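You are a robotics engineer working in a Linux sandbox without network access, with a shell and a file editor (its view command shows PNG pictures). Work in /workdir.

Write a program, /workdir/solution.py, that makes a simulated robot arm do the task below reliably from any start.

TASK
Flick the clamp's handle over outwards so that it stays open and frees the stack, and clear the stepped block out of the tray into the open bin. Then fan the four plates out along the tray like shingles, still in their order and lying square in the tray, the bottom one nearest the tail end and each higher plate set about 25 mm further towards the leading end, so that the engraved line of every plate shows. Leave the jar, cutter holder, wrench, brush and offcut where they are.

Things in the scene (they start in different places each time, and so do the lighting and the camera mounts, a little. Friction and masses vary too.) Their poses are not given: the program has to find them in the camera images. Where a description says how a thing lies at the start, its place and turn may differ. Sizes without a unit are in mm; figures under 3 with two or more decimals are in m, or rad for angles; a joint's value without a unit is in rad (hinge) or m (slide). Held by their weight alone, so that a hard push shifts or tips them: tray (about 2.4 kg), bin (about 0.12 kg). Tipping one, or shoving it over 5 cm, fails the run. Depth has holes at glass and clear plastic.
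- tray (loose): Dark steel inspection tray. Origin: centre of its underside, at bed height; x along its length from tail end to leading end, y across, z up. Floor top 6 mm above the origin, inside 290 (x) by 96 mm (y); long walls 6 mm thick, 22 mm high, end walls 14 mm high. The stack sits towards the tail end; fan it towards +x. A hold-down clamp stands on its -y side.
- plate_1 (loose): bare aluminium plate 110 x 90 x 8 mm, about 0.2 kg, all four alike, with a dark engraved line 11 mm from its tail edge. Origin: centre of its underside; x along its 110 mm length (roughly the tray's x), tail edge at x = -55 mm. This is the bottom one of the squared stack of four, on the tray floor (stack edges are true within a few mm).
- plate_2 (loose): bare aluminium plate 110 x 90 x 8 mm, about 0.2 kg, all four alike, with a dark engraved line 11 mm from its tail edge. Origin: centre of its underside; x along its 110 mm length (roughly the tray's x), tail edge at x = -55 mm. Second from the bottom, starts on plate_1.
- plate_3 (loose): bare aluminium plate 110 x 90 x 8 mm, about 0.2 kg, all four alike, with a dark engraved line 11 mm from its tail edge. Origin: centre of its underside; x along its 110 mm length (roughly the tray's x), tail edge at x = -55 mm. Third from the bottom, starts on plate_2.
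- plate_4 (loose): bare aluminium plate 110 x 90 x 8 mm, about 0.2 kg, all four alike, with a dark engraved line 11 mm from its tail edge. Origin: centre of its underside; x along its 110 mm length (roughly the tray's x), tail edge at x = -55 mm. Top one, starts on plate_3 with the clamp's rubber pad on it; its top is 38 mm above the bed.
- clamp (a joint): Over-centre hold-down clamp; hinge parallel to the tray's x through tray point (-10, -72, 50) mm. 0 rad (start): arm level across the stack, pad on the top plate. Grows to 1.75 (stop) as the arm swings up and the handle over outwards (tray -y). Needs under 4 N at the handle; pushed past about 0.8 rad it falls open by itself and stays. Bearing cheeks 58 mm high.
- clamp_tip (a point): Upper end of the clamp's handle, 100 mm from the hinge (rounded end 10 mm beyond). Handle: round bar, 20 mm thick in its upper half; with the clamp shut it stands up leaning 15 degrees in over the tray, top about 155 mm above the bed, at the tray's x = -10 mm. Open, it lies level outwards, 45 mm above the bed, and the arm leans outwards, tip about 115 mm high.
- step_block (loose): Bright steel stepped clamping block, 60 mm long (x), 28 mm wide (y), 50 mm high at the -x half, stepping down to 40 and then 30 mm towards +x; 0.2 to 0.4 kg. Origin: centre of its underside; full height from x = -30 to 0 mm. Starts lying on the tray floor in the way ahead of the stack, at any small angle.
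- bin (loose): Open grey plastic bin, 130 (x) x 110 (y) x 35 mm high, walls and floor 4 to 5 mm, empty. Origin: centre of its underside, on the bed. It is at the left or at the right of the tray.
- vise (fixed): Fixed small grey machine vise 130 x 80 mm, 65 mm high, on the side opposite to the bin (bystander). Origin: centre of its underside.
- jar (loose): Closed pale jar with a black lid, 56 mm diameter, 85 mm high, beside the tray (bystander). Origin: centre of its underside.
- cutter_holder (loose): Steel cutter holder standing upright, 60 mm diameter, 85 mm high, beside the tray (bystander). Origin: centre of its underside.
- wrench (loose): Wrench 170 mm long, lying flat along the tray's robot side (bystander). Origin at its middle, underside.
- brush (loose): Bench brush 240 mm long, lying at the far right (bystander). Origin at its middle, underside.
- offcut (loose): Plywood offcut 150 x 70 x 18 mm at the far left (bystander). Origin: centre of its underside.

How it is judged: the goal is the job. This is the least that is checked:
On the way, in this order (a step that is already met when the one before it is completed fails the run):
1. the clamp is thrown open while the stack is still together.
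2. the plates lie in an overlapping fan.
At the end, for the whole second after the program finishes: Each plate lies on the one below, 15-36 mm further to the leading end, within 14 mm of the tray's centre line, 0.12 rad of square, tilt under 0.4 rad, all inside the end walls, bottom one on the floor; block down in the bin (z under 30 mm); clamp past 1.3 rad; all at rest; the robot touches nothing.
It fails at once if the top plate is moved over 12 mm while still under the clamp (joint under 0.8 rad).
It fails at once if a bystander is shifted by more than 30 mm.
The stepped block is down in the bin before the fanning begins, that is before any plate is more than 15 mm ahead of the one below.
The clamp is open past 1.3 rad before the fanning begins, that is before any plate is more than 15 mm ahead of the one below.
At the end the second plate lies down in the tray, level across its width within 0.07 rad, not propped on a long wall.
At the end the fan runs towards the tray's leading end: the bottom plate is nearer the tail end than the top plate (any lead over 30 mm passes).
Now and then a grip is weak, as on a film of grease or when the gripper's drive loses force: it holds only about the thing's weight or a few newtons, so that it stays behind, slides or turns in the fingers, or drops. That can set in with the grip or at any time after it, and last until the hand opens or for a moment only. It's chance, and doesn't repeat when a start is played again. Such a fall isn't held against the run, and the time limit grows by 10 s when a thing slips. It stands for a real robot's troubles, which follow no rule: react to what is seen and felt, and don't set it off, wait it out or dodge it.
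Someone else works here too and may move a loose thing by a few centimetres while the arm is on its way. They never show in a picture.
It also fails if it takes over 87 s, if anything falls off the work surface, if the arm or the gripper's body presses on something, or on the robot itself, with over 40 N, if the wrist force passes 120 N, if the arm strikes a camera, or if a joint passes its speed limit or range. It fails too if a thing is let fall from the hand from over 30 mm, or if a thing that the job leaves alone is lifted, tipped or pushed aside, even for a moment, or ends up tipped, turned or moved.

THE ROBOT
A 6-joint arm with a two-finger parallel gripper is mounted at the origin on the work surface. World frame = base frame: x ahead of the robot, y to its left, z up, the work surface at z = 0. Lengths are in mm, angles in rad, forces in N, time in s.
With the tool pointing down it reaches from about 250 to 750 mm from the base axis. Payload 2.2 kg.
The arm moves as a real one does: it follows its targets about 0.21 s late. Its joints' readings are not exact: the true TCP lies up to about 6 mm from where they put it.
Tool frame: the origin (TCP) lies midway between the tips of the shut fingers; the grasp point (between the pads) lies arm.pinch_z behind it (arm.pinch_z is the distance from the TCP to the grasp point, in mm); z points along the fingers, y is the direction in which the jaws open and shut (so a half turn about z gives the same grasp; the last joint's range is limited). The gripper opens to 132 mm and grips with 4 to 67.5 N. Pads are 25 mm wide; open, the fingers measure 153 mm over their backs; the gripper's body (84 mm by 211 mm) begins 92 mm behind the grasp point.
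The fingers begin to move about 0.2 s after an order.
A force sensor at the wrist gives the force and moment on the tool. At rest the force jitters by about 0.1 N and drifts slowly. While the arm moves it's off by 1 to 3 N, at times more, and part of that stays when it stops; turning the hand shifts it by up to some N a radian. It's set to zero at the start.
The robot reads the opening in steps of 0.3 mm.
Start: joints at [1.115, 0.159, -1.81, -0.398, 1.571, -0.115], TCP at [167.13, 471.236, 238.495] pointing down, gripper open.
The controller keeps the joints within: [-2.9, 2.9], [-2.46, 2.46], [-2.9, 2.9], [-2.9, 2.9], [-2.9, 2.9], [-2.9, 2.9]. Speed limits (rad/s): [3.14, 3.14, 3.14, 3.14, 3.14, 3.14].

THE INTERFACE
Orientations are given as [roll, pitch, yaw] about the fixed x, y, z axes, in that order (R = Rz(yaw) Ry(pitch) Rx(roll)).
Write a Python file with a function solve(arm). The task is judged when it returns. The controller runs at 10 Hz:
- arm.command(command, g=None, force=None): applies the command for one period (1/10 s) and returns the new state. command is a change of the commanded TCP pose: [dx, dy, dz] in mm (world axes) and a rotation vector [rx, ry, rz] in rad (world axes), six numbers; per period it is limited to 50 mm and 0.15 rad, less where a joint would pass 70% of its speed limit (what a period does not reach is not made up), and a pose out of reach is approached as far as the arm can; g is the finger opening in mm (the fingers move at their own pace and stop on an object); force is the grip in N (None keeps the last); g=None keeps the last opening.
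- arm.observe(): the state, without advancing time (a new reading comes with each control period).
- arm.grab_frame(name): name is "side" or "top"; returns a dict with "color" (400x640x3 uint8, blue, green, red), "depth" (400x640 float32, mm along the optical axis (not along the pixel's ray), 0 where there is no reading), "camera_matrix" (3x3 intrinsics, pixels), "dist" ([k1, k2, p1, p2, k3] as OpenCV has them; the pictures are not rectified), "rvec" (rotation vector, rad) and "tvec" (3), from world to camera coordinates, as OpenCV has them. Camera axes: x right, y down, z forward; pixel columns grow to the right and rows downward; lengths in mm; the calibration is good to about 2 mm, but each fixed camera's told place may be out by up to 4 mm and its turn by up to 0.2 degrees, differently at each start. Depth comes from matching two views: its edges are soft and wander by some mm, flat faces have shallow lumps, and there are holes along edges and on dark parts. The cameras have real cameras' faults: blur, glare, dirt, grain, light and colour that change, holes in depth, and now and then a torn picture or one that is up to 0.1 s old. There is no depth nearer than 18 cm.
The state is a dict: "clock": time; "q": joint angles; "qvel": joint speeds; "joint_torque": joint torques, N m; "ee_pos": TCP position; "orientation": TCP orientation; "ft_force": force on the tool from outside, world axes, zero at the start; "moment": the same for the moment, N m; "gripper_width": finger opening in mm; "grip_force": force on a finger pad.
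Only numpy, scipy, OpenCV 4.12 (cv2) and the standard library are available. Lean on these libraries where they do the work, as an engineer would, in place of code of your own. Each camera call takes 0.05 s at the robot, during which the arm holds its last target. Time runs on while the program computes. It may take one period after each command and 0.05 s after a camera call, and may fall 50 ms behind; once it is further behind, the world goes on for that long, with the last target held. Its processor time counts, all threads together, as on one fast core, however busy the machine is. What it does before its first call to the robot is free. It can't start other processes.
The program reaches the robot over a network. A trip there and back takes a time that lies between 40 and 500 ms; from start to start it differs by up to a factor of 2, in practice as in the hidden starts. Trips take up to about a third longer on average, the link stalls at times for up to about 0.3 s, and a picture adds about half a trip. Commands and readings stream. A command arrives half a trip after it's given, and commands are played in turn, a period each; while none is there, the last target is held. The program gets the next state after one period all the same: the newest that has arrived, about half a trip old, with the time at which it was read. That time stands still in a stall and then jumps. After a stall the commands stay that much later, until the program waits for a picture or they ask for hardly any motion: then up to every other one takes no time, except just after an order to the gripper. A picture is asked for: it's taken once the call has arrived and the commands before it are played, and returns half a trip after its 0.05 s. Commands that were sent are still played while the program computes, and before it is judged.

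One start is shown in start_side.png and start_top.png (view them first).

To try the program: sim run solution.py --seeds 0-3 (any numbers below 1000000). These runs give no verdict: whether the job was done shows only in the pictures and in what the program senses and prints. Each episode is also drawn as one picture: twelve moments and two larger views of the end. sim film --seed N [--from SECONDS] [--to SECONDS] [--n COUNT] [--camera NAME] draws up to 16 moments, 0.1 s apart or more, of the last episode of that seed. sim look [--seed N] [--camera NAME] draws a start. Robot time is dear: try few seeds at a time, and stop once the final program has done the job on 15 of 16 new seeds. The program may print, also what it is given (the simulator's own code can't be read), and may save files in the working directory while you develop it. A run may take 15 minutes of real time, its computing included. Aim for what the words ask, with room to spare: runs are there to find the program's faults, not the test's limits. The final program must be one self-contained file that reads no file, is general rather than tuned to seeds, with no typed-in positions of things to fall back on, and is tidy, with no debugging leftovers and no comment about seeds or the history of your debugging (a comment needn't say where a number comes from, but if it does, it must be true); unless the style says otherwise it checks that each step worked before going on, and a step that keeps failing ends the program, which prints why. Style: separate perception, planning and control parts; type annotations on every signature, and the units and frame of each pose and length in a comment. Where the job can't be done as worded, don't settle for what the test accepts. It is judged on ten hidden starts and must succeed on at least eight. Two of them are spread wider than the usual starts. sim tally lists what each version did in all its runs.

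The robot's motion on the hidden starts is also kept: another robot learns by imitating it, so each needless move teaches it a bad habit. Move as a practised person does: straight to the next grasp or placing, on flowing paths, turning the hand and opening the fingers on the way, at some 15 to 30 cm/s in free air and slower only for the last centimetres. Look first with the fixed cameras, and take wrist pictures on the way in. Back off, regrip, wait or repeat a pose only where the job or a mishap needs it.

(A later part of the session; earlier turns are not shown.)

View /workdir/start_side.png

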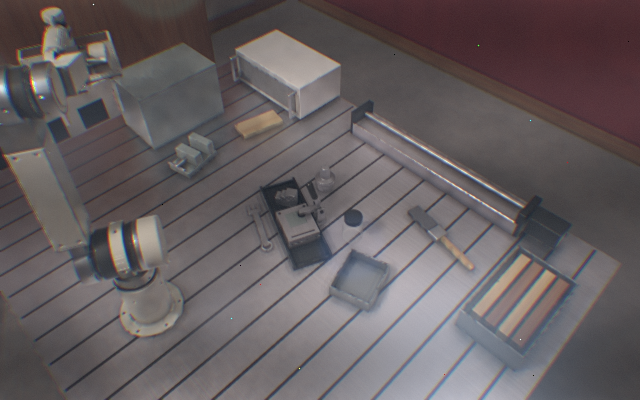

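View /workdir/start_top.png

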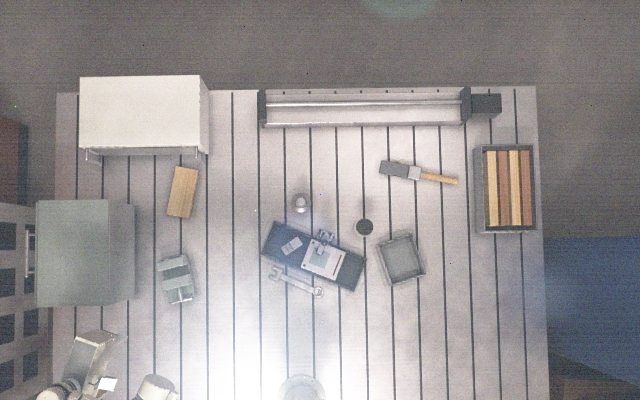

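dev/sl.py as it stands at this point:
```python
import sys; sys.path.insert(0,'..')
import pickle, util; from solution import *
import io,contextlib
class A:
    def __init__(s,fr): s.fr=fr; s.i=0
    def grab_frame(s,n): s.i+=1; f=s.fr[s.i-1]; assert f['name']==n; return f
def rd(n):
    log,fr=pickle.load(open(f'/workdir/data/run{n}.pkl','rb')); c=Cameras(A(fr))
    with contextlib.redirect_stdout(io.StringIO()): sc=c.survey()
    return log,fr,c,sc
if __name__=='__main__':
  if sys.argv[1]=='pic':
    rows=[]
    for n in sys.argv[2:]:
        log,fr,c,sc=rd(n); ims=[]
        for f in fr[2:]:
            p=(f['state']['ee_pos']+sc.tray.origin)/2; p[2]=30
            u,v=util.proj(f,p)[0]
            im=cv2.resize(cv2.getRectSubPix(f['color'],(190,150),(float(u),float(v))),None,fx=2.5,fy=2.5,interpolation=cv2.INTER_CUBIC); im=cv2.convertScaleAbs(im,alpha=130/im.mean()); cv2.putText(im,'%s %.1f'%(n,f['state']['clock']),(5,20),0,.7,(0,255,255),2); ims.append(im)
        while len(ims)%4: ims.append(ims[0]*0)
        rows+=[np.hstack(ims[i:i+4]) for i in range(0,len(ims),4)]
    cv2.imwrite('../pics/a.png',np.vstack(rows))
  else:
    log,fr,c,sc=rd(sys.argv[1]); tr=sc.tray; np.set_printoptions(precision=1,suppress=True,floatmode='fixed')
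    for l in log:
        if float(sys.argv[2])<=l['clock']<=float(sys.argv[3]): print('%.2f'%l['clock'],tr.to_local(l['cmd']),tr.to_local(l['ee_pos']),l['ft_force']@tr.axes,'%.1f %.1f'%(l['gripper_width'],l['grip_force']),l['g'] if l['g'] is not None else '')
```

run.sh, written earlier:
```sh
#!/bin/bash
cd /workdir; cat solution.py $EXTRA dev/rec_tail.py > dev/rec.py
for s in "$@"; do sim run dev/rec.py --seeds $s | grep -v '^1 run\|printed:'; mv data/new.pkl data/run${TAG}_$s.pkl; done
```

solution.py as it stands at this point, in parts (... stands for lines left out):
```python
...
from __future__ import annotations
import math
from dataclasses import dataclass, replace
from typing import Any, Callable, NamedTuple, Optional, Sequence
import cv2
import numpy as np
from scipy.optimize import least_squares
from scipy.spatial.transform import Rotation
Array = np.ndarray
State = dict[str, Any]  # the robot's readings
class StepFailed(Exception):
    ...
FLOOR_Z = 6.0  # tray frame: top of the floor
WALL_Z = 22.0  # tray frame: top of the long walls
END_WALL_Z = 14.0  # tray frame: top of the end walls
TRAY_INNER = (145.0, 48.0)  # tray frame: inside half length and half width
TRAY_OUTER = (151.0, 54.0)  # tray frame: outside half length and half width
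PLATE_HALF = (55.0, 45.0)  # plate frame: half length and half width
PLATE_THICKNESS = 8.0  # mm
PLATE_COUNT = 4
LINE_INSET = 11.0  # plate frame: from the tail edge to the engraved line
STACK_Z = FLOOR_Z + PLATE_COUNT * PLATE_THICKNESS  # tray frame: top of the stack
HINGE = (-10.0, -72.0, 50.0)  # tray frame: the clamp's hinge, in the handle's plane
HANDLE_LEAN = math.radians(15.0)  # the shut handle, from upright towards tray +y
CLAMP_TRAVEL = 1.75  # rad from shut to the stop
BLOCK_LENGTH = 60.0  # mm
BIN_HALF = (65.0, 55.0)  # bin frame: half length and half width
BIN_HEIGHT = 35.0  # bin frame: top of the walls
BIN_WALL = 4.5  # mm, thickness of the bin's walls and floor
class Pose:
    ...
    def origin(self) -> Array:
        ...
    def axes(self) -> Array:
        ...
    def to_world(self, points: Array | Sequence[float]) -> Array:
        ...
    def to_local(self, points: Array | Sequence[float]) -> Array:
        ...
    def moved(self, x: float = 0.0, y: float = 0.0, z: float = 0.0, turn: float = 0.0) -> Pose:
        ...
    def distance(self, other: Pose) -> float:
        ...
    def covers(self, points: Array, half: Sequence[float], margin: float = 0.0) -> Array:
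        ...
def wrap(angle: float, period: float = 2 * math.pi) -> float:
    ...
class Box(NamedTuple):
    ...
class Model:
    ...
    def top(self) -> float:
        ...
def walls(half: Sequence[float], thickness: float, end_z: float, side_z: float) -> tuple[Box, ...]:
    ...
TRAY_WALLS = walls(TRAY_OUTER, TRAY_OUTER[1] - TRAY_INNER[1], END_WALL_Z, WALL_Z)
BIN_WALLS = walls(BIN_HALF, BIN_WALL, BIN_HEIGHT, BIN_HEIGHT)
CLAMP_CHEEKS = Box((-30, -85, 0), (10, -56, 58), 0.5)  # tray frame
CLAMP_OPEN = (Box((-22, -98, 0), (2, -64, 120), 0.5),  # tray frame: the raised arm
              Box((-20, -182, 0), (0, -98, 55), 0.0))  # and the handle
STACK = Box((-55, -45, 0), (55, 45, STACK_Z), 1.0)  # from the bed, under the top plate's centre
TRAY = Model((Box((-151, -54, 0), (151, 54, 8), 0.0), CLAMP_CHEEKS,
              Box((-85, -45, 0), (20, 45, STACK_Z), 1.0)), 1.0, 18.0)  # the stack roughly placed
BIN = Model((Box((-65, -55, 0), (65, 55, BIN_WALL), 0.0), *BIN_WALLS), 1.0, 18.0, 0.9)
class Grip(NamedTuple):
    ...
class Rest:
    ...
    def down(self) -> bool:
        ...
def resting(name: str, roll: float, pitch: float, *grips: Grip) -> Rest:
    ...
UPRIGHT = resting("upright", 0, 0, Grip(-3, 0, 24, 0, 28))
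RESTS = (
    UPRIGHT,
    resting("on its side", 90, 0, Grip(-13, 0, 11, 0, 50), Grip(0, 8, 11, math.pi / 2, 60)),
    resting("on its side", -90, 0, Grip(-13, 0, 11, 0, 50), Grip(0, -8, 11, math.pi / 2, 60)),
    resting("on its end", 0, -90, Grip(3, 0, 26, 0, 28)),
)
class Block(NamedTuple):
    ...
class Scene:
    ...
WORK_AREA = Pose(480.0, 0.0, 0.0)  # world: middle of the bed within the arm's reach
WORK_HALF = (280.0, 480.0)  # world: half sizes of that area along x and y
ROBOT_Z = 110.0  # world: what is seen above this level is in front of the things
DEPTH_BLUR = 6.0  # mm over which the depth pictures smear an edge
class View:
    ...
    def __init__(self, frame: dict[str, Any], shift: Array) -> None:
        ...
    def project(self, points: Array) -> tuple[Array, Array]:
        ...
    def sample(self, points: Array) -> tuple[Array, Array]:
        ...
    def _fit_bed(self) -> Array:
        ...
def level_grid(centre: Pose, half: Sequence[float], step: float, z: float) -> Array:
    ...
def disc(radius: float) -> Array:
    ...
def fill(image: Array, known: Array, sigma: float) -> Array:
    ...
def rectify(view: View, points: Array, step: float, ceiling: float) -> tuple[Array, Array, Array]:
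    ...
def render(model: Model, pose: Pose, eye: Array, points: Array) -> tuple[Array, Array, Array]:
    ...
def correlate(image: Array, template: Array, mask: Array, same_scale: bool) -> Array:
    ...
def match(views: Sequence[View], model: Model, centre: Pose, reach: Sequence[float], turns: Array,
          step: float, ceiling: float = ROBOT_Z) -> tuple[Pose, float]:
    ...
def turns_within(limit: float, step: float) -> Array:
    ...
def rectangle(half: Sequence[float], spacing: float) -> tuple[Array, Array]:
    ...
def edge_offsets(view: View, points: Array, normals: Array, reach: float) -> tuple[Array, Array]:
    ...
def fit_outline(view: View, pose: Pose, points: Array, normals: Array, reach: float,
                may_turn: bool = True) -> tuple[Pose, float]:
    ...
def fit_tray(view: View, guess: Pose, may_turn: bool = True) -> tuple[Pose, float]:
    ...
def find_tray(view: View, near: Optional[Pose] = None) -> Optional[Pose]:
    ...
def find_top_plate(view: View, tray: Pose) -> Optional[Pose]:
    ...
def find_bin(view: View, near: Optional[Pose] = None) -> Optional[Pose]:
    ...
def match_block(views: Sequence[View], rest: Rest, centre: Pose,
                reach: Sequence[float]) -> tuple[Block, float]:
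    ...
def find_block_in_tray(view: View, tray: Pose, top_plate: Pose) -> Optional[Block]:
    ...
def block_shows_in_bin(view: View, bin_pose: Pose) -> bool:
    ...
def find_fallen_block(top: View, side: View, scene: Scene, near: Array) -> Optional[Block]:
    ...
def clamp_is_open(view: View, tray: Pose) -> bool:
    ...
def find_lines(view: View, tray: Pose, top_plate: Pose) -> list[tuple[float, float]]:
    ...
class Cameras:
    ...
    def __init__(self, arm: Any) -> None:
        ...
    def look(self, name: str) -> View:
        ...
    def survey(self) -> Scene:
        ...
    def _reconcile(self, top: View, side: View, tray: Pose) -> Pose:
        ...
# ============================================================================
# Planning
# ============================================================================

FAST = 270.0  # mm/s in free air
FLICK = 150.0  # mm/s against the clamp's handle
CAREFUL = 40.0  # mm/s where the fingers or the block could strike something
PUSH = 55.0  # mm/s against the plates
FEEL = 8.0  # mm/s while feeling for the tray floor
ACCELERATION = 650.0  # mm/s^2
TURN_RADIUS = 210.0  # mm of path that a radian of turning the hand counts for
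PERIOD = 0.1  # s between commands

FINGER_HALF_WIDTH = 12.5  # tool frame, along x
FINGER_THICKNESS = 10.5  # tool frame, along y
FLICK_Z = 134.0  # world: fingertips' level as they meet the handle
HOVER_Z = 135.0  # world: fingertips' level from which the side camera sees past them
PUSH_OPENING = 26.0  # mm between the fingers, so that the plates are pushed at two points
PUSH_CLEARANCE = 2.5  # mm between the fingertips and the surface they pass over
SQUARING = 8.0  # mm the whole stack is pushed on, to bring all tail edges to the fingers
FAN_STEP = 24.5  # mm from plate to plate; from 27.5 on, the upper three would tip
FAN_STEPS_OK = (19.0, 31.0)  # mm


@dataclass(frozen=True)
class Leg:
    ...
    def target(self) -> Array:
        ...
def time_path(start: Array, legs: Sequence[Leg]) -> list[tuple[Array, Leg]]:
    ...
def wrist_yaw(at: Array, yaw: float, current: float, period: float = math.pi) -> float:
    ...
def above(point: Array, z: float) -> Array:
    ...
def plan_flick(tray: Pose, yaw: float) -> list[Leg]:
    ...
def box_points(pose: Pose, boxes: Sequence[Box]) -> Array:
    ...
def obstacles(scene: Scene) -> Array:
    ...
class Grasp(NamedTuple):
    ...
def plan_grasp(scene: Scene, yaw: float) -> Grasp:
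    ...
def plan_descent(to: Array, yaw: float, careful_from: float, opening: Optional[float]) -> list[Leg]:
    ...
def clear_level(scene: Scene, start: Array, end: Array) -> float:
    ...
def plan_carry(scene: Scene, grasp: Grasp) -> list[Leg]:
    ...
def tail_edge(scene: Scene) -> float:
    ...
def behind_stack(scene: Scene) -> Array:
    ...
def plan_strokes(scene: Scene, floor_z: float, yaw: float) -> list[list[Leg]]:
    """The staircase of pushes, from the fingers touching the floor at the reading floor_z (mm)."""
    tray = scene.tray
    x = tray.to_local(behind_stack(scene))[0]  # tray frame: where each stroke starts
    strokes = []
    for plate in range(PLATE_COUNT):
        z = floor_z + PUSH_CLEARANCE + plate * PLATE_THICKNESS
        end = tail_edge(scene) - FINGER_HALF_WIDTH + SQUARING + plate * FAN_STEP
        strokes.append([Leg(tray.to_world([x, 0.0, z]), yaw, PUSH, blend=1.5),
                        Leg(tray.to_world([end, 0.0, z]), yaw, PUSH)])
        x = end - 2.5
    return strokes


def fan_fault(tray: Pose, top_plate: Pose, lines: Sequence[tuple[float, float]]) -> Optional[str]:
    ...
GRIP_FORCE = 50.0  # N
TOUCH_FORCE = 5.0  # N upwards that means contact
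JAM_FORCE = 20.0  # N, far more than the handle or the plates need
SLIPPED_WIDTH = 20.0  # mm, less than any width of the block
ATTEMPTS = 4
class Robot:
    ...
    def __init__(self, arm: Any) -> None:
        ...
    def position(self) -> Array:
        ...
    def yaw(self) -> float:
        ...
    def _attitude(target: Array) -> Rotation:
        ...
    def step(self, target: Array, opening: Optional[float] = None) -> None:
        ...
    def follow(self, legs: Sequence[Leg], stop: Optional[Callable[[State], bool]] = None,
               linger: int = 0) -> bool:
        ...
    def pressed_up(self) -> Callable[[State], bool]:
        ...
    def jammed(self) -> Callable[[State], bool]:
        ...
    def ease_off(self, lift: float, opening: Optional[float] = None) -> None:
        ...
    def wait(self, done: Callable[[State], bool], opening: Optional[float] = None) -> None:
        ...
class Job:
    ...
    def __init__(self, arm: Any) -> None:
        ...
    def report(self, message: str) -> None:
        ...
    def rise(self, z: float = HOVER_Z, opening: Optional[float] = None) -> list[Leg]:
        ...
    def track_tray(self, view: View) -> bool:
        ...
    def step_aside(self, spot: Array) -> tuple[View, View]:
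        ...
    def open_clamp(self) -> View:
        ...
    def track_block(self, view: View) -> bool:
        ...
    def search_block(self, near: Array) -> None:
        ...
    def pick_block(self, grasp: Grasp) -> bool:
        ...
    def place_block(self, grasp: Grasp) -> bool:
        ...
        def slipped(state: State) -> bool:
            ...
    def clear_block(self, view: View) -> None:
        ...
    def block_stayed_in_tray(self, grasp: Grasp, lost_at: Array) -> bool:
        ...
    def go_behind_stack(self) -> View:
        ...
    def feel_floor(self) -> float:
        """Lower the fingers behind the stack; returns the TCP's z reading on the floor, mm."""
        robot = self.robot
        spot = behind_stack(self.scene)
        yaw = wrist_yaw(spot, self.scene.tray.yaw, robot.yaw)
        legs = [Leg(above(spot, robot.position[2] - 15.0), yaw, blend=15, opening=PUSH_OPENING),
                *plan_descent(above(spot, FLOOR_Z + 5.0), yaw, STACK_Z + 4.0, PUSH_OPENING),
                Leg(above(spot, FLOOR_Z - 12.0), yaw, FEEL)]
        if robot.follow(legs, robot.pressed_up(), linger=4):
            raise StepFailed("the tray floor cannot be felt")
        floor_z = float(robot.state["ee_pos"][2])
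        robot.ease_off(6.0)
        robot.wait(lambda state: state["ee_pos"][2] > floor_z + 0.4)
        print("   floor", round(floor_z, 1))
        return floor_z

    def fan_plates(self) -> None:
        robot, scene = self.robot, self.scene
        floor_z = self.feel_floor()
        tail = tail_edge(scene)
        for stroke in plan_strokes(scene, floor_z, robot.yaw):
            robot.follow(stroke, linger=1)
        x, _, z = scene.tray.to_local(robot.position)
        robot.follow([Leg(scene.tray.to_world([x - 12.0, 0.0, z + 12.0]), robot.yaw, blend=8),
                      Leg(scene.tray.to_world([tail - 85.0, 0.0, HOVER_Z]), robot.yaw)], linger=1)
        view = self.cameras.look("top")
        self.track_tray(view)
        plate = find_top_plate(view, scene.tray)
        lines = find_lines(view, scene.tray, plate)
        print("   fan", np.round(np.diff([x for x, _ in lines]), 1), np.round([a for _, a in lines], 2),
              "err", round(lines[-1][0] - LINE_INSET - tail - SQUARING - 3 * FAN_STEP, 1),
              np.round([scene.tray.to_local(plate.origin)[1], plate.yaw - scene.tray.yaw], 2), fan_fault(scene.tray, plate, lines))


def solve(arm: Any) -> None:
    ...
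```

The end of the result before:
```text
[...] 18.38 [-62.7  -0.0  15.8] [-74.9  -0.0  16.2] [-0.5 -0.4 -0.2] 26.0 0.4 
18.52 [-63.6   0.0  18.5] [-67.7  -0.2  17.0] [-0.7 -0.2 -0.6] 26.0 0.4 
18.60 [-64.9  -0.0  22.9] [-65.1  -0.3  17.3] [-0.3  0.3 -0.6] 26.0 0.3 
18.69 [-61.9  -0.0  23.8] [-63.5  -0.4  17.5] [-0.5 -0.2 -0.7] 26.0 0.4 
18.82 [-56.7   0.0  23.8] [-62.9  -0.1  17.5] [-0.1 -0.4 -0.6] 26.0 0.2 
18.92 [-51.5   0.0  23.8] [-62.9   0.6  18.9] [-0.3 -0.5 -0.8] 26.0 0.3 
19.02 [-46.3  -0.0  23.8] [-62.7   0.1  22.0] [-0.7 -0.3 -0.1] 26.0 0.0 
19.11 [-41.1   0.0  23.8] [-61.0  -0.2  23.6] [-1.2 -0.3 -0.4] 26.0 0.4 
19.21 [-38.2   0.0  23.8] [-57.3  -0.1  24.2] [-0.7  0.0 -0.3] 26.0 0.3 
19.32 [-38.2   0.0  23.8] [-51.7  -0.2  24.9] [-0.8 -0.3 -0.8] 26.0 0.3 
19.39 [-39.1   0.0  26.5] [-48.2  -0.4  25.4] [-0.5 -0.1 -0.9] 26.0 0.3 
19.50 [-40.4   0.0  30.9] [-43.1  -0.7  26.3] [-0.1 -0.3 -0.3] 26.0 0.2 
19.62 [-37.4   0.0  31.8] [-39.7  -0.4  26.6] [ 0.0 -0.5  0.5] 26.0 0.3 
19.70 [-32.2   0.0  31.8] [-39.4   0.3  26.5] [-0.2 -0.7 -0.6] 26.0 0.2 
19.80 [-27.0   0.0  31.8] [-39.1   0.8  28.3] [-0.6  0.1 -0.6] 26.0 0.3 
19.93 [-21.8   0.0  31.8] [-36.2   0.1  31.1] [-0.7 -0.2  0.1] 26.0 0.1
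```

```bash
cd /workdir/dev; python3 sl.py _15 16 23; python3 sl.py _9 12.5 15; python3 sl.py pic _0 _15; python3 - <<'E'
from sl import *
log,fr,c,sc=rd('_9'); print(sc.tray.to_local(sc.bin.origin))
log,fr,c,sc=rd('_15')
for l in log:
    if 18<l['clock']<23: print('%.2f'%l['clock'],(l['orientation']-[0,0,sc.tray.yaw]).round(3),l['q'].round(2))
E
```

View /workdir/pics/a.png

```text
16.32 [-116.8    0.0   86.9] [-118.1   -0.4   91.6] [ 0.5 -0.3 -0.1] 26.0 0.0 26.0
16.43 [-116.8    0.0   77.7] [-117.2   -0.2   91.2] [ 0.1 -0.0 -0.2] 26.0 0.0 
16.48 [-116.8    0.0   62.5] [-117.0   -0.1   91.1] [-0.1 -0.0  0.2] 26.0 0.0 
16.63 [-116.8    0.0   48.9] [-116.7    0.5   89.0] [-0.0  0.6 -0.0] 26.0 0.0 
16.72 [-116.8    0.0   41.4] [-116.1   -1.7   86.7] [0.4 0.0 1.1] 26.0 0.0 
16.80 [-116.8    0.0   37.5] [-115.6   -3.4   80.8] [-0.0 -0.7  1.0] 26.0 0.0 
16.93 [-116.8    0.0   33.6] [-115.9   -2.3   64.8] [-0.6  0.5 -0.2] 26.0 0.0 
17.02 [-116.8    0.0   29.7] [-116.0   -1.9   54.8] [ 0.1 -0.3  0.4] 26.0 0.0 
17.13 [-116.8    0.0   25.8] [-116.1   -1.4   46.0] [ 0.3 -0.4 -0.1] 26.0 0.0 
17.23 [-116.8    0.0   21.9] [-116.2   -0.9   40.3] [-0.3  0.1 -0.1] 26.0 0.0 
17.28 [-116.8    0.0   18.0] [-116.3   -0.7   38.0] [-0.1  0.6 -0.2] 26.0 0.0 
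17.44 [-116.8    0.0   14.1] [-116.3   -0.5   31.4] [-0.3  0.2 -0.1] 26.0 0.0 
17.53 [-116.8    0.0   10.7] [-116.4   -0.4   27.7] [-0.1 -0.1 -0.1] 26.0 0.0 
17.63 [-116.8    0.0    9.8] [-116.4   -0.3   23.6] [0.1 0.1 0.5] 26.0 0.0 
17.74 [-116.8    0.0    9.1] [-116.4   -0.2   19.4] [-0.1 -0.0  0.1] 26.0 0.0 
17.82 [-116.8    0.0    8.3] [-116.4   -0.1   16.2] [-0.4 -0.0 -0.0] 26.0 0.0 
17.93 [-116.8    0.0    7.5] [-116.4    0.1   13.1] [-0.1  0.1  0.2] 26.0 0.0 
18.02 [-116.8    0.0    6.7] [-116.3    0.0   11.6] [-0.0  0.0  0.4] 26.0 0.0 
18.08 [-116.8    0.0    5.9] [-116.3   -0.0   10.9] [-0.1  0.2  0.4] 26.0 0.0 
18.23 [-116.8    0.0    5.2] [-116.3   -0.1    9.5] [-0.0 -0.1  0.2] 26.0 0.0 
18.32 [-116.8    0.0    4.4] [-116.3   -0.1    8.7] [-0.2 -0.1  0.4] 26.0 0.0 
18.42 [-116.8    0.0    3.6] [-116.3   -0.1    8.0] [-0.2 -0.2  0.0] 26.0 0.0 
18.52 [-116.8    0.0    2.8] [-116.3   -0.1    7.1] [ 0.0 -0.4  0.1] 26.0 0.0 
18.62 [-116.8    0.0    2.1] [-116.3   -0.1    6.4] [0.1 0.1 0.3] 26.0 0.0 
18.73 [-116.8    0.0    1.3] [-116.3   -0.1    5.5] [ 0.1 -0.1  0.2] 26.0 0.0 
18.81 [-116.8    0.0    0.5] [-116.3   -0.3    5.3] [-2.4  6.1 11.3] 26.0 5.4 
18.93 [-116.3   -0.3   11.3] [-116.2   -1.0    5.3] [-4.0  6.7 16.7] 26.0 8.3 
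19.02 [-116.3   -0.3   11.3] [-116.1   -1.7    5.4] [-5.1  7.3 21.5] 26.0 10.7 
19.08 [-116.3   -0.3   11.3] [-116.0   -2.1    5.4] [-5.2  7.7 24.4] 26.0 12.1 
19.23 [-116.3   -0.3   11.3] [-115.9   -2.1    5.5] [-1.3 -3.9  7.3] 26.0 3.6 
19.32 [-116.3   -0.3   11.3] [-116.4    0.3    5.4] [ 0.2 -0.2  0.5] 26.0 0.2 
19.43 [-116.3   -0.3   11.3] [-116.3    1.8    6.7] [0.0 0.0 0.1] 26.0 0.0 
19.51 [-116.6   -0.1    8.7] [-116.2    1.8    8.4] [ 0.1 -0.4  0.2] 26.0 0.0 
19.62 [-113.1   -0.0    7.8] [-116.1    1.6    9.9] [-0.0 -0.0  0.2] 26.0 0.0 
19.71 [-107.7   -0.0    7.8] [-116.1    1.6   10.5] [-0.0 -0.0  0.1] 26.0 0.0 
19.82 [-102.3   -0.0    7.8] [-116.0    1.3   10.8] [-0.0  0.1  0.3] 26.0 0.0 
19.93 [-96.9   0.0   7.8] [-115.3    0.5   11.3] [-0.4  0.1  0.1] 26.0 0.0 
19.98 [-93.8  -0.0   7.8] [-114.1    0.2   11.7] [-0.4  0.1  0.2] 26.0 0.0 
20.12 [-93.8  -0.0   7.8] [-108.6   -0.6   11.3] [-0.1  0.0  0.2] 26.0 0.0 
20.23 [-94.6  -0.0  10.6] [-103.1   -1.0   10.6] [-0.2 -0.4  0.1] 26.0 0.0 
20.33 [-95.9  -0.0  15.0] [-98.3  -1.5  10.3] [0.6 0.1 0.5] 26.0 0.0 
20.44 [-92.9  -0.0  15.8] [-95.4  -1.0   9.7] [-1.5 -0.2  1.4] 26.0 0.9 
20.51 [-87.7   0.0  15.8] [-94.6  -0.8   9.7] [-1.6 -0.6  1.7] 26.0 0.7 
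20.61 [-82.5   0.0  15.8] [-94.6   0.6   8.8] [ 0.1 -0.3  0.7] 26.0 0.0 
20.73 [-77.3   0.0  15.8] [-94.9   1.9   9.8] [-0.3  0.1 -0.3] 26.0 0.0 
20.83 [-72.2  -0.0  15.8] [-92.8   1.3  12.8] [-1.7  0.1 -1.0] 26.0 0.7 
20.91 [-69.3   0.0  15.8] [-89.9   0.7  14.4] [-1.2 -0.4 -0.8] 26.0 0.5 
21.02 [-69.3   0.0  15.8] [-84.3   0.1  16.0] [-0.4  0.1 -0.9] 26.0 0.5 
21.13 [-70.1  -0.0  18.6] [-78.7  -0.4  17.5] [-1.4  0.2 -1.3] 26.0 0.4 
21.23 [-71.4  -0.0  23.0] [-73.9  -0.9  18.9] [-0.9 -0.3 -1.0] 26.0 0.4 
21.32 [-68.4  -0.0  23.8] [-70.8  -1.3  19.8] [-1.0  0.0 -0.2] 26.0 0.4 
21.41 [-63.2   0.0  23.8] [-69.6  -1.2  20.0] [-0.7 -0.4 -0.4] 26.0 0.4 
21.53 [-58.0   0.0  23.8] [-69.7  -0.0  19.3] [ 0.2 -0.4  0.2] 26.0 0.0 
21.64 [-52.8   0.0  23.8] [-70.1   1.5  18.8] [-0.3 -0.0 -0.5] 26.0 0.0 
21.72 [-47.7   0.0  23.8] [-68.7   1.3  20.3] [-1.8 -0.3 -1.0] 26.0 0.6 
21.84 [-44.8   0.0  23.8] [-63.9   0.5  22.7] [-0.5  0.4 -0.7] 26.0 0.3 
21.94 [-44.8   0.0  23.8] [-59.0  -0.0  24.2] [-0.8  0.1 -0.6] 26.0 0.3 
22.01 [-45.6  -0.0  26.6] [-55.5  -0.3  25.3] [-0.7 -0.5 -0.5] 26.0 0.3 
22.12 [-46.9   0.0  31.0] [-49.7  -1.0  27.3] [-0.7 -0.2 -0.7] 26.0 0.3 
22.23 [-43.9   0.0  31.8] [-46.2  -1.4  28.1] [-0.7  0.1  0.2] 26.0 0.3 
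22.33 [-38.7   0.0  31.8] [-45.0  -1.0  27.7] [-0.5 -0.5  0.8] 26.0 0.3 
22.43 [-33.5   0.0  31.8] [-45.3   0.2  26.9] [-0.3 -0.7  0.2] 26.0 0.0 
22.54 [-28.3   0.0  31.8] [-45.7   1.6  26.5] [-0.5 -0.4 -0.1] 26.0 0.0 
22.63 [-23.2   0.0  31.8] [-43.8   1.1  28.5] [-1.3 -0.1 -0.5] 26.0 0.2 
22.72 [-20.3   0.0  31.8] [-40.5   0.5  30.3] [-0.6 -0.2 -0.7] 26.0 0.2 
22.82 [-20.3   0.0  31.8] [-35.3  -0.0  32.2] [ 0.0 -0.3  0.0] 26.0 0.1 
22.93 [-22.2   0.0  33.8] [-30.0  -0.6  34.1] [-0.2 -0.2  0.4] 26.0 0.1 
12.56 [81.9  6.1 81.6] [77.3  5.4 31.3] [ 1.8 -1.3 -0.6] 27.7 50.0 
12.67 [90.6  7.6 86.3] [78.2  9.6 35.3] [ 2.3  0.0 -5.2] 27.7 50.0 
12.75 [105.1  10.0  87.0] [78.3 10.0 45.2] [ 1.7  0.6 -5.3] 27.7 50.0 
12.86 [125.2  13.3  87.0] [78.0  8.6 60.4] [ 2.0 -0.1 -2.8] 27.7 50.0 
12.96 [149.1  17.3  87.0] [79.2  8.6 71.6] [ 1.1  0.3 -3.1] 27.7 50.0 
13.06 [173.0  21.3  87.0] [86.1  8.2 80.2] [ 1.7  0.5 -3.2] 27.7 50.0 
13.17 [197.0  25.3  87.0] [100.0   6.5  87.2] [ 0.2  0.5 -1.7] 27.7 50.0 
13.27 [221.0  29.3  87.0] [118.9  10.1  88.1] [ 1.0  0.3 -2.8] 27.7 50.0 
13.36 [245.0  33.3  87.0] [138.8  15.0  87.2] [ 0.9  0.8 -3.8] 27.7 50.0 
13.47 [269.0  37.4  87.0] [163.5  19.2  87.3] [ 2.7  0.7 -4.2] 27.7 50.0 
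13.57 [293.0  41.4  87.0] [186.9  23.0  87.6] [ 2.7  0.3 -3.8] 27.7 50.0 
13.62 [317.0  45.4  87.0] [200.8  25.2  87.6] [ 2.9 -0.2 -3.6] 27.7 50.0 
13.77 [341.0  49.4  87.0] [234.5  30.9  87.7] [ 2.8 -0.1 -3.8] 27.7 50.0 
13.85 [364.7  53.3  87.0] [254.4  34.4  87.7] [ 2.5  0.2 -3.9] 27.7 50.0 
13.97 [384.2  56.6  87.0] [282.1  40.6  87.7] [ 2.0  0.5 -3.5] 27.7 50.0 
14.04 [398.1  58.9  87.0] [300.0  43.6  89.0] [ 3.2  1.5 -3.4] 27.7 50.0 
14.17 [406.4  60.3  87.0] [330.0  47.4  91.2] [ 2.4  1.7 -3.6] 27.7 50.0 
14.26 [409.2  60.8  87.0] [351.0  51.0  91.2] [ 3.4  1.9 -4.2] 27.7 50.0 
14.72 [408.5  62.8  86.3] [406.6  60.3  88.5] [ 2.9  1.3 -3.6] 27.7 50.0 
14.83 [406.4  69.0  84.3] [408.3  60.5  88.1] [ 2.7  1.3 -3.4] 27.7 50.0 
14.93 [403.3  78.0  81.2] [408.8  60.7  88.0] [ 2.8  1.0 -3.3] 27.7 50.0 
14.99 [401.5  83.2  76.0] [409.0  60.8  88.0] [ 3.3  0.0 -2.7] 27.7 50.0 
[409.20216743  60.75676722   0.        ]
18.02 [-3.141  0.    -0.   ] [-0.14  0.66 -2.05 -1.14  1.57 -1.33]
18.08 [-3.141  0.    -0.   ] [-0.14  0.67 -2.05 -1.14  1.57 -1.33]
18.23 [ 3.141 -0.    -0.   ] [-0.14  0.67 -2.05 -1.15  1.57 -1.33]
18.32 [ 3.141 -0.    -0.   ] [-0.14  0.67 -2.05 -1.15  1.57 -1.33]
18.42 [ 3.141 -0.    -0.   ] [-0.14  0.67 -2.05 -1.15  1.57 -1.33]
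18.52 [ 3.142  0.    -0.   ] [-0.14  0.68 -2.05 -1.15  1.57 -1.33]
18.62 [ 3.142  0.    -0.   ] [-0.14  0.68 -2.05 -1.16  1.57 -1.33]
18.73 [ 3.142  0.    -0.   ] [-0.14  0.68 -2.05 -1.16  1.57 -1.33]
18.81 [ 3.14 -0.    0.  ] [-0.14  0.68 -2.05 -1.16  1.57 -1.33]
18.93 [ 3.138e+00 -1.000e-03 -0.000e+00] [-0.14  0.68 -2.05 -1.16  1.57 -1.33]
19.02 [ 3.135e+00 -1.000e-03 -0.000e+00] [-0.14  0.68 -2.05 -1.17  1.57 -1.33]
19.08 [ 3.134e+00 -1.000e-03  0.000e+00] [-0.14  0.68 -2.05 -1.17  1.57 -1.33]
19.23 [ 3.134e+00 -2.000e-03  0.000e+00] [-0.14  0.68 -2.05 -1.17  1.57 -1.33]
19.32 [-3.14  0.    0.  ] [-0.14  0.68 -2.05 -1.16  1.57 -1.33]
19.43 [-3.136e+00  1.000e-03  1.000e-03] [-0.14  0.67 -2.05 -1.15  1.57 -1.33]
19.51 [-3.137e+00  1.000e-03  2.000e-03] [-0.14  0.67 -2.05 -1.14  1.57 -1.33]
19.62 [-3.138e+00  1.000e-03  2.000e-03] [-0.14  0.67 -2.05 -1.14  1.57 -1.33]
19.71 [-3.138e+00  1.000e-03  2.000e-03] [-0.14  0.66 -2.05 -1.14  1.57 -1.33]
19.82 [-3.139e+00  1.000e-03  2.000e-03] [-0.14  0.66 -2.05 -1.14  1.57 -1.33]
19.93 [-3.14  0.    0.  ] [-0.14  0.66 -2.05 -1.14  1.57 -1.33]
19.98 [ 3.141  0.    -0.   ] [-0.14  0.66 -2.05 -1.14  1.57 -1.32]
20.12 [ 3.139e+00 -1.000e-03 -0.000e+00] [-0.13  0.67 -2.04 -1.14  1.57 -1.31]
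20.23 [ 3.138e+00 -1.000e-03  0.000e+00] [-0.12  0.67 -2.03 -1.14  1.57 -1.3 ]
20.33 [ 3.136e+00 -2.000e-03  0.000e+00] [-0.11  0.68 -2.02 -1.14  1.57 -1.3 ]
20.44 [ 3.138e+00 -1.000e-03  0.000e+00] [-0.1   0.68 -2.02 -1.13  1.57 -1.29]
20.51 [ 3.139e+00 -1.000e-03  0.000e+00] [-0.1   0.68 -2.02 -1.13  1.57 -1.29]
20.61 [-3.139e+00  1.000e-03  0.000e+00] [-0.1   0.68 -2.02 -1.12  1.57 -1.29]
20.73 [-3.134e+00  2.000e-03 -0.000e+00] [-0.1   0.67 -2.02 -1.11  1.57 -1.29]
20.83 [-3.136e+00  1.000e-03 -1.000e-03] [-0.1   0.67 -2.01 -1.11  1.57 -1.28]
20.91 [-3.138e+00  1.000e-03 -1.000e-03] [-0.09  0.67 -2.01 -1.1   1.57 -1.28]
21.02 [-3.141  0.    -0.   ] [-0.08  0.67 -2.   -1.1   1.57 -1.27]
21.13 [ 3.14e+00 -1.00e-03  0.00e+00] [-0.07  0.67 -1.99 -1.09  1.57 -1.26]
21.23 [ 3.138e+00 -2.000e-03  0.000e+00] [-0.06  0.67 -1.99 -1.09  1.57 -1.25]
21.32 [ 3.136e+00 -2.000e-03  1.000e-03] [-0.06  0.67 -1.98 -1.08  1.57 -1.25]
21.41 [ 3.136e+00 -2.000e-03  1.000e-03] [-0.06  0.67 -1.98 -1.08  1.57 -1.25]
21.53 [-3.141e+00 -0.000e+00  1.000e-03] [-0.05  0.67 -1.98 -1.08  1.57 -1.24]
21.64 [-3.135e+00  2.000e-03 -0.000e+00] [-0.05  0.67 -1.98 -1.07  1.57 -1.24]
21.72 [-3.136e+00  2.000e-03 -1.000e-03] [-0.05  0.66 -1.98 -1.06  1.57 -1.24]
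21.84 [-3.139e+00  1.000e-03 -1.000e-03] [-0.04  0.66 -1.97 -1.05  1.57 -1.23]
21.94 [-3.141 -0.    -0.   ] [-0.04  0.66 -1.96 -1.05  1.57 -1.23]
22.01 [ 3.14e+00 -1.00e-03 -0.00e+00] [-0.03  0.66 -1.95 -1.05  1.57 -1.22]
22.12 [ 3.137e+00 -2.000e-03  0.000e+00] [-0.02  0.66 -1.95 -1.04  1.57 -1.21]
22.23 [ 3.136e+00 -3.000e-03  1.000e-03] [-0.02  0.66 -1.94 -1.04  1.57 -1.21]
22.33 [ 3.137e+00 -2.000e-03  1.000e-03] [-0.01  0.66 -1.94 -1.03  1.57 -1.2 ]
22.43 [-3.141e+00 -0.000e+00  1.000e-03] [-0.01  0.66 -1.94 -1.03  1.57 -1.2 ]
22.54 [-3.135e+00  2.000e-03 -0.000e+00] [-0.01  0.66 -1.94 -1.02  1.57 -1.2 ]
22.63 [-3.136e+00  2.000e-03 -1.000e-03] [-0.01  0.66 -1.93 -1.01  1.57 -1.2 ]
22.72 [-3.138e+00  1.000e-03 -1.000e-03] [-0.    0.66 -1.93 -1.01  1.57 -1.19]
22.82 [-3.141 -0.    -0.   ] [ 0.    0.66 -1.92 -1.    1.57 -1.18]
22.93 [ 3.139e+00 -1.000e-03 -0.000e+00] [ 0.01  0.66 -1.91 -1.    1.57 -1.18]
```

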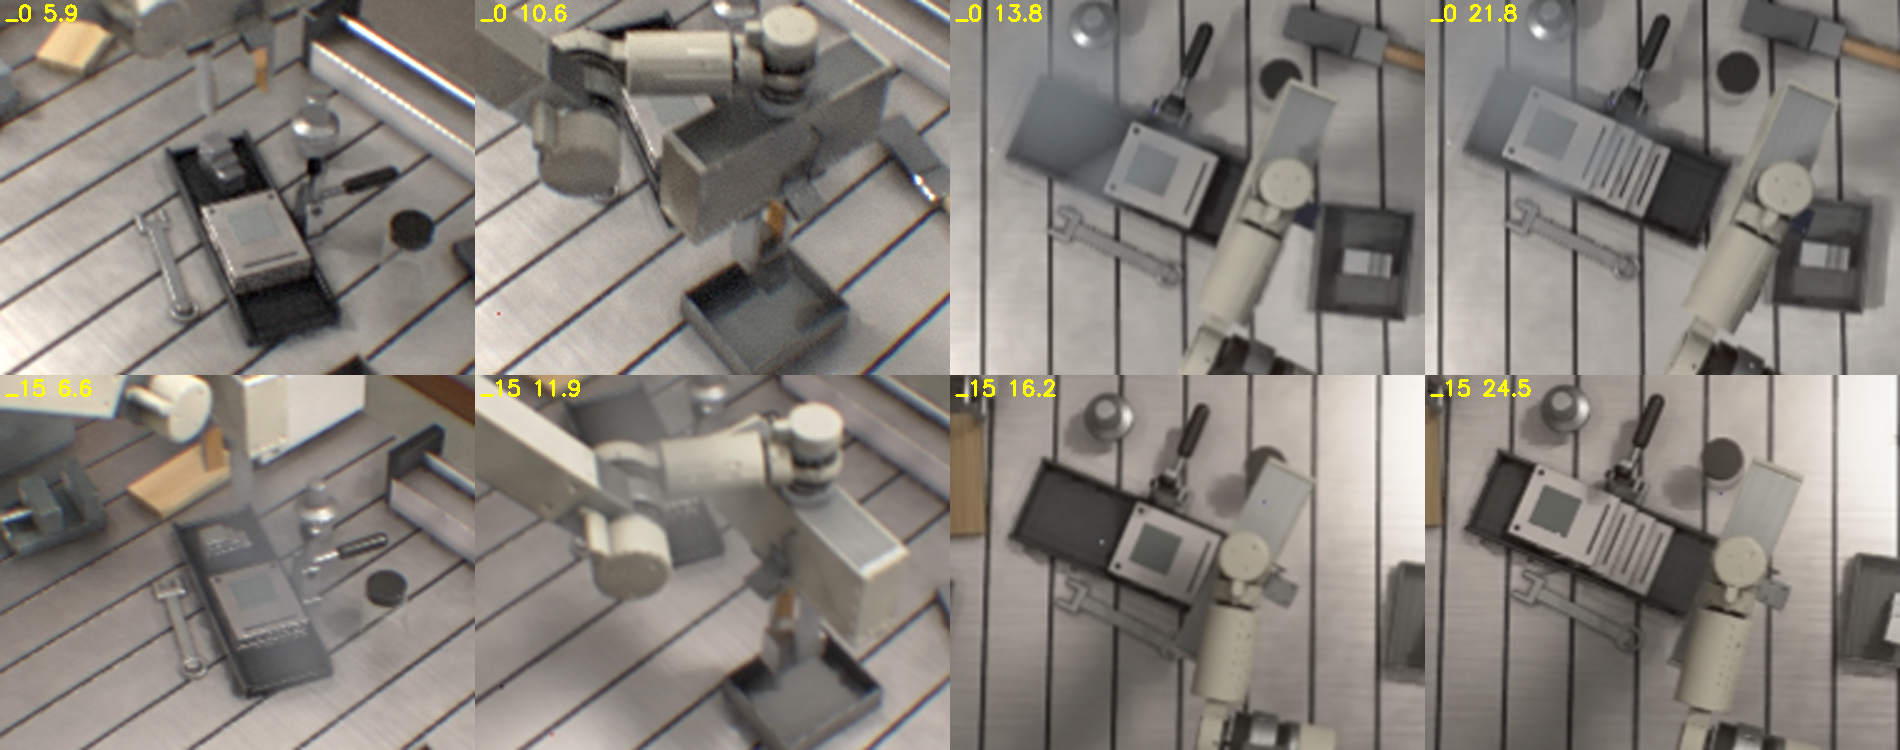

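```bash
cd /workdir; python3 - <<'E'
s=open('solution.py').read()
def rep(a,b):
    global s
    assert s.count(a)==1,a
    s=s.replace(a,b)
rep("PUSH = 55.0  # mm/s against the plates","PUSH = 45.0  # mm/s against the plates\nCLIMB = 16.0  # mm/s up to the next plate; faster, the hand sways and drags the plates sideways")
rep("SQUARING = 8.0","SQUARING = 10.0")
rep("yaw, PUSH, blend=1.5),","yaw, CLIMB, blend=1.5),")
rep("x = end - 2.5","x = end - 5.0")
rep("robot.ease_off(6.0)","robot.ease_off(4.0)")
rep("robot.follow(stroke, linger=1)","robot.follow(stroke)")
open('solution.py','w').write(s)
E
dev/run.sh 15 2 3 4; cd dev; python3 sl.py _15 18.6 24.5
```

```text
seed 15: ran (27.31 s, 0.4 s of it while the program computed)
  peaks (forces smoothed over 0.04 s; joint_speed as a share of its limit): {'wrist_N': 25.19, 'joint_speed': 0.39}
       gap [-4.6 -3.6  0. ] 0.62
       block 76.9 4.0 -1.47 sc 0.93
       bin 471 -271 3.03 sc 0.85
      6.1 s  the clamp is open
       block 74.9 6.0 -1.52 sc 0.86
       bin 471 -271 2.93 sc 0.62
       in bin 0.90
     15.8 s  the block is in the bin
       floor 5.3
       fan [24.6 24.5 23.3] [ 0.    0.   -0.02  0.  ] err -6.1 [-5.08  0.  ] None
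     25.5 s  the plates are fanned
seed 15 drawn, picture: /workdir/pics/film_27_15.png
seed 2: ran (26.62 s, 0.45 s of it while the program computed)
  peaks (forces smoothed over 0.04 s; joint_speed as a share of its limit): {'wrist_N': 25.5, 'joint_speed': 0.21}; upsets: ['bin was moved 19 mm at 10.1 s']
       gap [5.1 2.1 0. ] 0.82
       block 80.8 1.9 0.41 sc 0.89
       bin 483 330 0.00 sc 0.83
      5.8 s  the clamp is open
       block 87.3 -4.0 0.15 sc 0.78
      5.8 s  the block is now seen 9 mm away
       bin 499 318 -0.10 sc 0.63
       in bin 0.84
     15.2 s  the block is in the bin
       floor 5.3
       fan [24.6 24.6 23.3] [0.02 0.   0.   0.  ] err -2.3 [-2.34 -0.01] None
     24.9 s  the plates are fanned
seed 2 drawn, picture: /workdir/pics/film_28_2.png
seed 3: ran (26.11 s, 0.4 s of it while the program computed)
  peaks (forces smoothed over 0.04 s; joint_speed as a share of its limit): {'wrist_N': 16.21, 'joint_speed': 0.29}; upsets: ['bin was moved 25 mm at 1.8 s']
       gap [-0.5  0.3  0. ] 0.63
       block 84.6 -5.4 3.03 sc 0.88
       bin 441 305 2.87 sc 0.78
      5.7 s  the clamp is open
       block 85.0 -2.0 2.99 sc 0.76
       bin 425 322 2.87 sc 0.64
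       in bin 0.83
     14.9 s  the block is in the bin
       floor 5.3
       fan [24.7 24.5 23. ] [-0.02  0.   -0.02 -0.02] err -9.0 [ 1.38 -0.  ] None
     24.5 s  the plates are fanned
seed 3 drawn, picture: /workdir/pics/film_29_3.png
seed 4: ran (28.45 s, 0.66 s of it while the program computed)
  peaks (forces smoothed over 0.04 s; joint_speed as a share of its limit): {'wrist_N': 24.77, 'joint_speed': 0.28}
       gap [-0.1  0.5  0. ] 0.47
       block 87.9 10.0 -0.47 sc 0.93
       bin 408 366 2.87 sc 0.82
      5.2 s  the clamp is open
       block 90.2 11.0 -0.52 sc 0.73
      8.4 s  the block is not in the hand
       block 86.2 11.0 -0.52 sc 0.76
       bin 407 362 2.77 sc 0.67
       in bin 0.86
     17.3 s  the block is in the bin
       floor 5.5
       fan [24.8 24.5 23.2] [ 0.   -0.02  0.   -0.02] err -7.7 [-2.6  -0.01] None
     26.8 s  the plates are fanned
seed 4 drawn, picture: /workdir/pics/film_30_4.png
18.62 [-116.8    0.0    2.1] [-116.3   -0.1    6.4] [0.1 0.1 0.3] 26.0 0.0 
18.73 [-116.8    0.0    1.3] [-116.3   -0.1    5.5] [ 0.1 -0.1  0.2] 26.0 0.0 
18.81 [-116.8    0.0    0.5] [-116.3   -0.3    5.3] [-2.4  6.1 11.3] 26.0 5.4 
18.93 [-116.3   -0.3    9.3] [-116.2   -1.0    5.3] [-4.0  6.7 16.7] 26.0 8.3 
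19.02 [-116.3   -0.3    9.3] [-116.1   -1.7    5.4] [-5.1  7.3 21.5] 26.0 10.7 
19.08 [-116.3   -0.3    9.3] [-116.0   -2.1    5.4] [-5.2  7.7 24.4] 26.0 12.2 
19.23 [-116.3   -0.3    9.3] [-115.9   -2.2    5.4] [-4.4  4.1 19.8] 26.0 10.0 
19.32 [-116.3   -0.3    9.3] [-116.1   -1.0    5.4] [ 0.9 -2.7  3.8] 26.0 1.9 
19.43 [-116.3   -0.3    9.3] [-116.5    0.7    5.5] [-0.3 -0.9  1.0] 26.0 0.4 
19.51 [-116.3   -0.3    9.3] [-116.3    1.8    6.0] [ 0.1 -0.3 -0.0] 26.0 0.0 
19.62 [-116.5   -0.1    8.4] [-116.0    1.6    7.5] [ 0.0 -0.1  0.2] 26.0 0.0 
19.71 [-114.3   -0.0    7.8] [-116.0    1.5    8.3] [-0.0 -0.1  0.2] 26.0 0.0 
19.82 [-110.3   -0.0    7.8] [-116.0    1.4    8.9] [0.0 0.1 0.3] 26.0 0.0 
19.93 [-106.2    0.0    7.8] [-116.0    1.3    9.0] [ 0.1 -0.1  0.1] 26.0 0.0 
19.98 [-102.2   -0.0    7.8] [-115.9    1.0    9.2] [-0.1  0.1  0.2] 26.0 0.0 
20.12 [-98.2  -0.0   7.8] [-113.8   -0.2   10.2] [-0.1  0.0  0.0] 26.0 0.0 
20.23 [-94.2   0.0   7.8] [-110.3   -1.3   11.4] [-0.3 -0.4  0.1] 26.0 0.0 
20.33 [-91.8  -0.0   7.8] [-106.5   -1.7   12.0] [0.3 0.1 0.6] 26.0 0.0 
20.44 [-92.4  -0.0   8.8] [-102.4   -1.0   10.7] [ 0.0  0.1 -0.2] 26.0 0.0 
20.51 [-93.2  -0.0  10.1] [-100.0   -0.6   10.0] [-0.4  0.1  0.2] 26.0 0.0 
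20.61 [-94.0  -0.0  11.4] [-96.5  -0.4   9.4] [-2.1  0.2  1.8] 26.0 1.2 
20.73 [-94.9  -0.0  12.8] [-93.7  -0.4   9.3] [-1.3 -0.3  0.6] 26.0 0.7 
20.83 [-95.7  -0.0  14.1] [-92.9  -0.1   9.3] [-1.5 -0.8  1.6] 26.0 0.8 
20.91 [-96.2   0.0  15.6] [-92.9   0.3   9.0] [-0.3 -0.5  0.4] 26.0 0.1 
21.02 [-92.4   0.0  15.8] [-93.1   1.4   8.5] [ 0.0  0.2 -0.5] 26.0 0.0 
21.13 [-88.0   0.0  15.8] [-93.0   1.0  10.7] [-0.4  0.1 -0.5] 26.0 0.0 
21.23 [-83.5   0.0  15.8] [-92.8   0.4  13.4] [-0.0 -0.3 -0.3] 26.0 0.0 
21.32 [-79.1   0.0  15.8] [-92.8   0.3  15.1] [-0.3 -0.1  0.5] 26.0 0.0 
21.41 [-74.6   0.0  15.8] [-92.9   0.7  15.4] [ 0.1 -0.2  0.2] 26.0 0.0 
21.53 [-70.2   0.0  15.8] [-90.6   0.7  15.9] [-1.0 -0.1 -1.2] 26.0 0.5 
21.64 [-67.3   0.0  15.8] [-85.6  -0.5  17.5] [-0.8 -0.0 -0.9] 26.0 0.5 
21.72 [-67.9  -0.0  16.8] [-81.8  -1.0  18.6] [-1.6 -0.2 -0.9] 26.0 0.5 
21.84 [-68.7  -0.0  18.1] [-75.6  -1.4  19.8] [-0.6  0.3 -0.4] 26.0 0.4 
21.94 [-69.5   0.0  19.4] [-71.3  -1.4  19.2] [-1.0 -0.2  1.1] 26.0 0.6 
22.01 [-70.4  -0.0  20.8] [-69.4  -1.0  18.7] [-1.0 -0.7  1.1] 26.0 0.6 
22.12 [-71.2  -0.0  22.1] [-68.1  -0.4  18.3] [-1.1 -0.7  1.0] 26.0 0.5 
22.23 [-71.7   0.0  23.6] [-68.2   0.4  17.8] [-0.4 -0.0  0.0] 26.0 0.0 
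22.33 [-67.9   0.0  23.8] [-68.5   1.2  17.2] [-0.0 -0.1  0.5] 26.0 0.0 
22.43 [-63.5   0.0  23.8] [-68.6   1.5  17.9] [-0.2 -0.6 -0.2] 26.0 0.0 
22.54 [-59.0   0.0  23.8] [-68.4   0.8  21.0] [-0.1 -0.6  0.4] 26.0 0.0 
22.63 [-54.6   0.0  23.8] [-68.3   0.7  22.7] [-0.3 -0.2  0.2] 26.0 0.0 
22.72 [-50.1   0.0  23.8] [-68.5   1.1  23.0] [-0.2  0.2 -0.3] 26.0 0.0 
22.82 [-45.7   0.0  23.8] [-66.3   0.1  24.0] [-0.5 -0.2 -0.2] 26.0 0.3 
22.93 [-42.8   0.0  23.8] [-61.9  -0.8  25.7] [-0.6 -0.2  0.1] 26.0 0.3 
23.04 [-43.4  -0.0  24.8] [-56.0  -1.4  27.5] [-0.1  0.5 -0.6] 26.0 0.3 
23.14 [-44.2  -0.0  26.1] [-51.1  -1.5  27.8] [-0.9 -0.3  0.4] 26.0 0.4 
23.21 [-45.0  -0.0  27.4] [-48.1  -1.3  27.3] [-0.5 -0.3  0.6] 26.0 0.4 
23.30 [-45.9  -0.0  28.8] [-45.2  -0.8  26.4] [-0.4  0.2  0.2] 26.0 0.4 
23.43 [-46.7  -0.0  30.1] [-43.7  -0.2  26.0] [-0.6 -0.2  0.5] 26.0 0.3 
23.53 [-47.2   0.0  31.6] [-43.9   0.5  25.5] [0.0 0.1 0.0] 26.0 0.0 
23.62 [-43.4   0.0  31.8] [-44.2   1.2  25.1] [-0.2 -0.0  0.3] 26.0 0.0 
23.73 [-39.0   0.0  31.8] [-44.3   1.5  25.8] [-0.3 -0.2  0.2] 26.0 0.0 
23.82 [-34.5   0.0  31.8] [-44.1   1.0  28.3] [-0.2  0.1  0.2] 26.0 0.0 
23.92 [-30.1   0.0  31.8] [-44.0   0.8  30.5] [0.1 0.0 0.2] 26.0 0.0 
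24.04 [-25.6   0.0  31.8] [-43.9   0.7  31.2] [-0.8 -0.0 -0.6] 26.0 0.0 
24.14 [-21.2   0.0  31.8] [-41.1  -0.5  32.7] [-0.4 -0.2  0.1] 26.0 0.2 
24.23 [-18.3   0.0  31.8] [-36.9  -1.3  34.4] [-0.3 -0.0 -0.4] 26.0 0.1 
24.33 [-20.3   0.0  33.8] [-31.8  -1.7  36.1] [-0.4 -0.0  0.3] 26.0 0.1 
24.44 [-26.2  -0.0  39.7] [-26.6  -1.4  35.6] [-0.2 -0.3  0.1] 26.0 0.2
```

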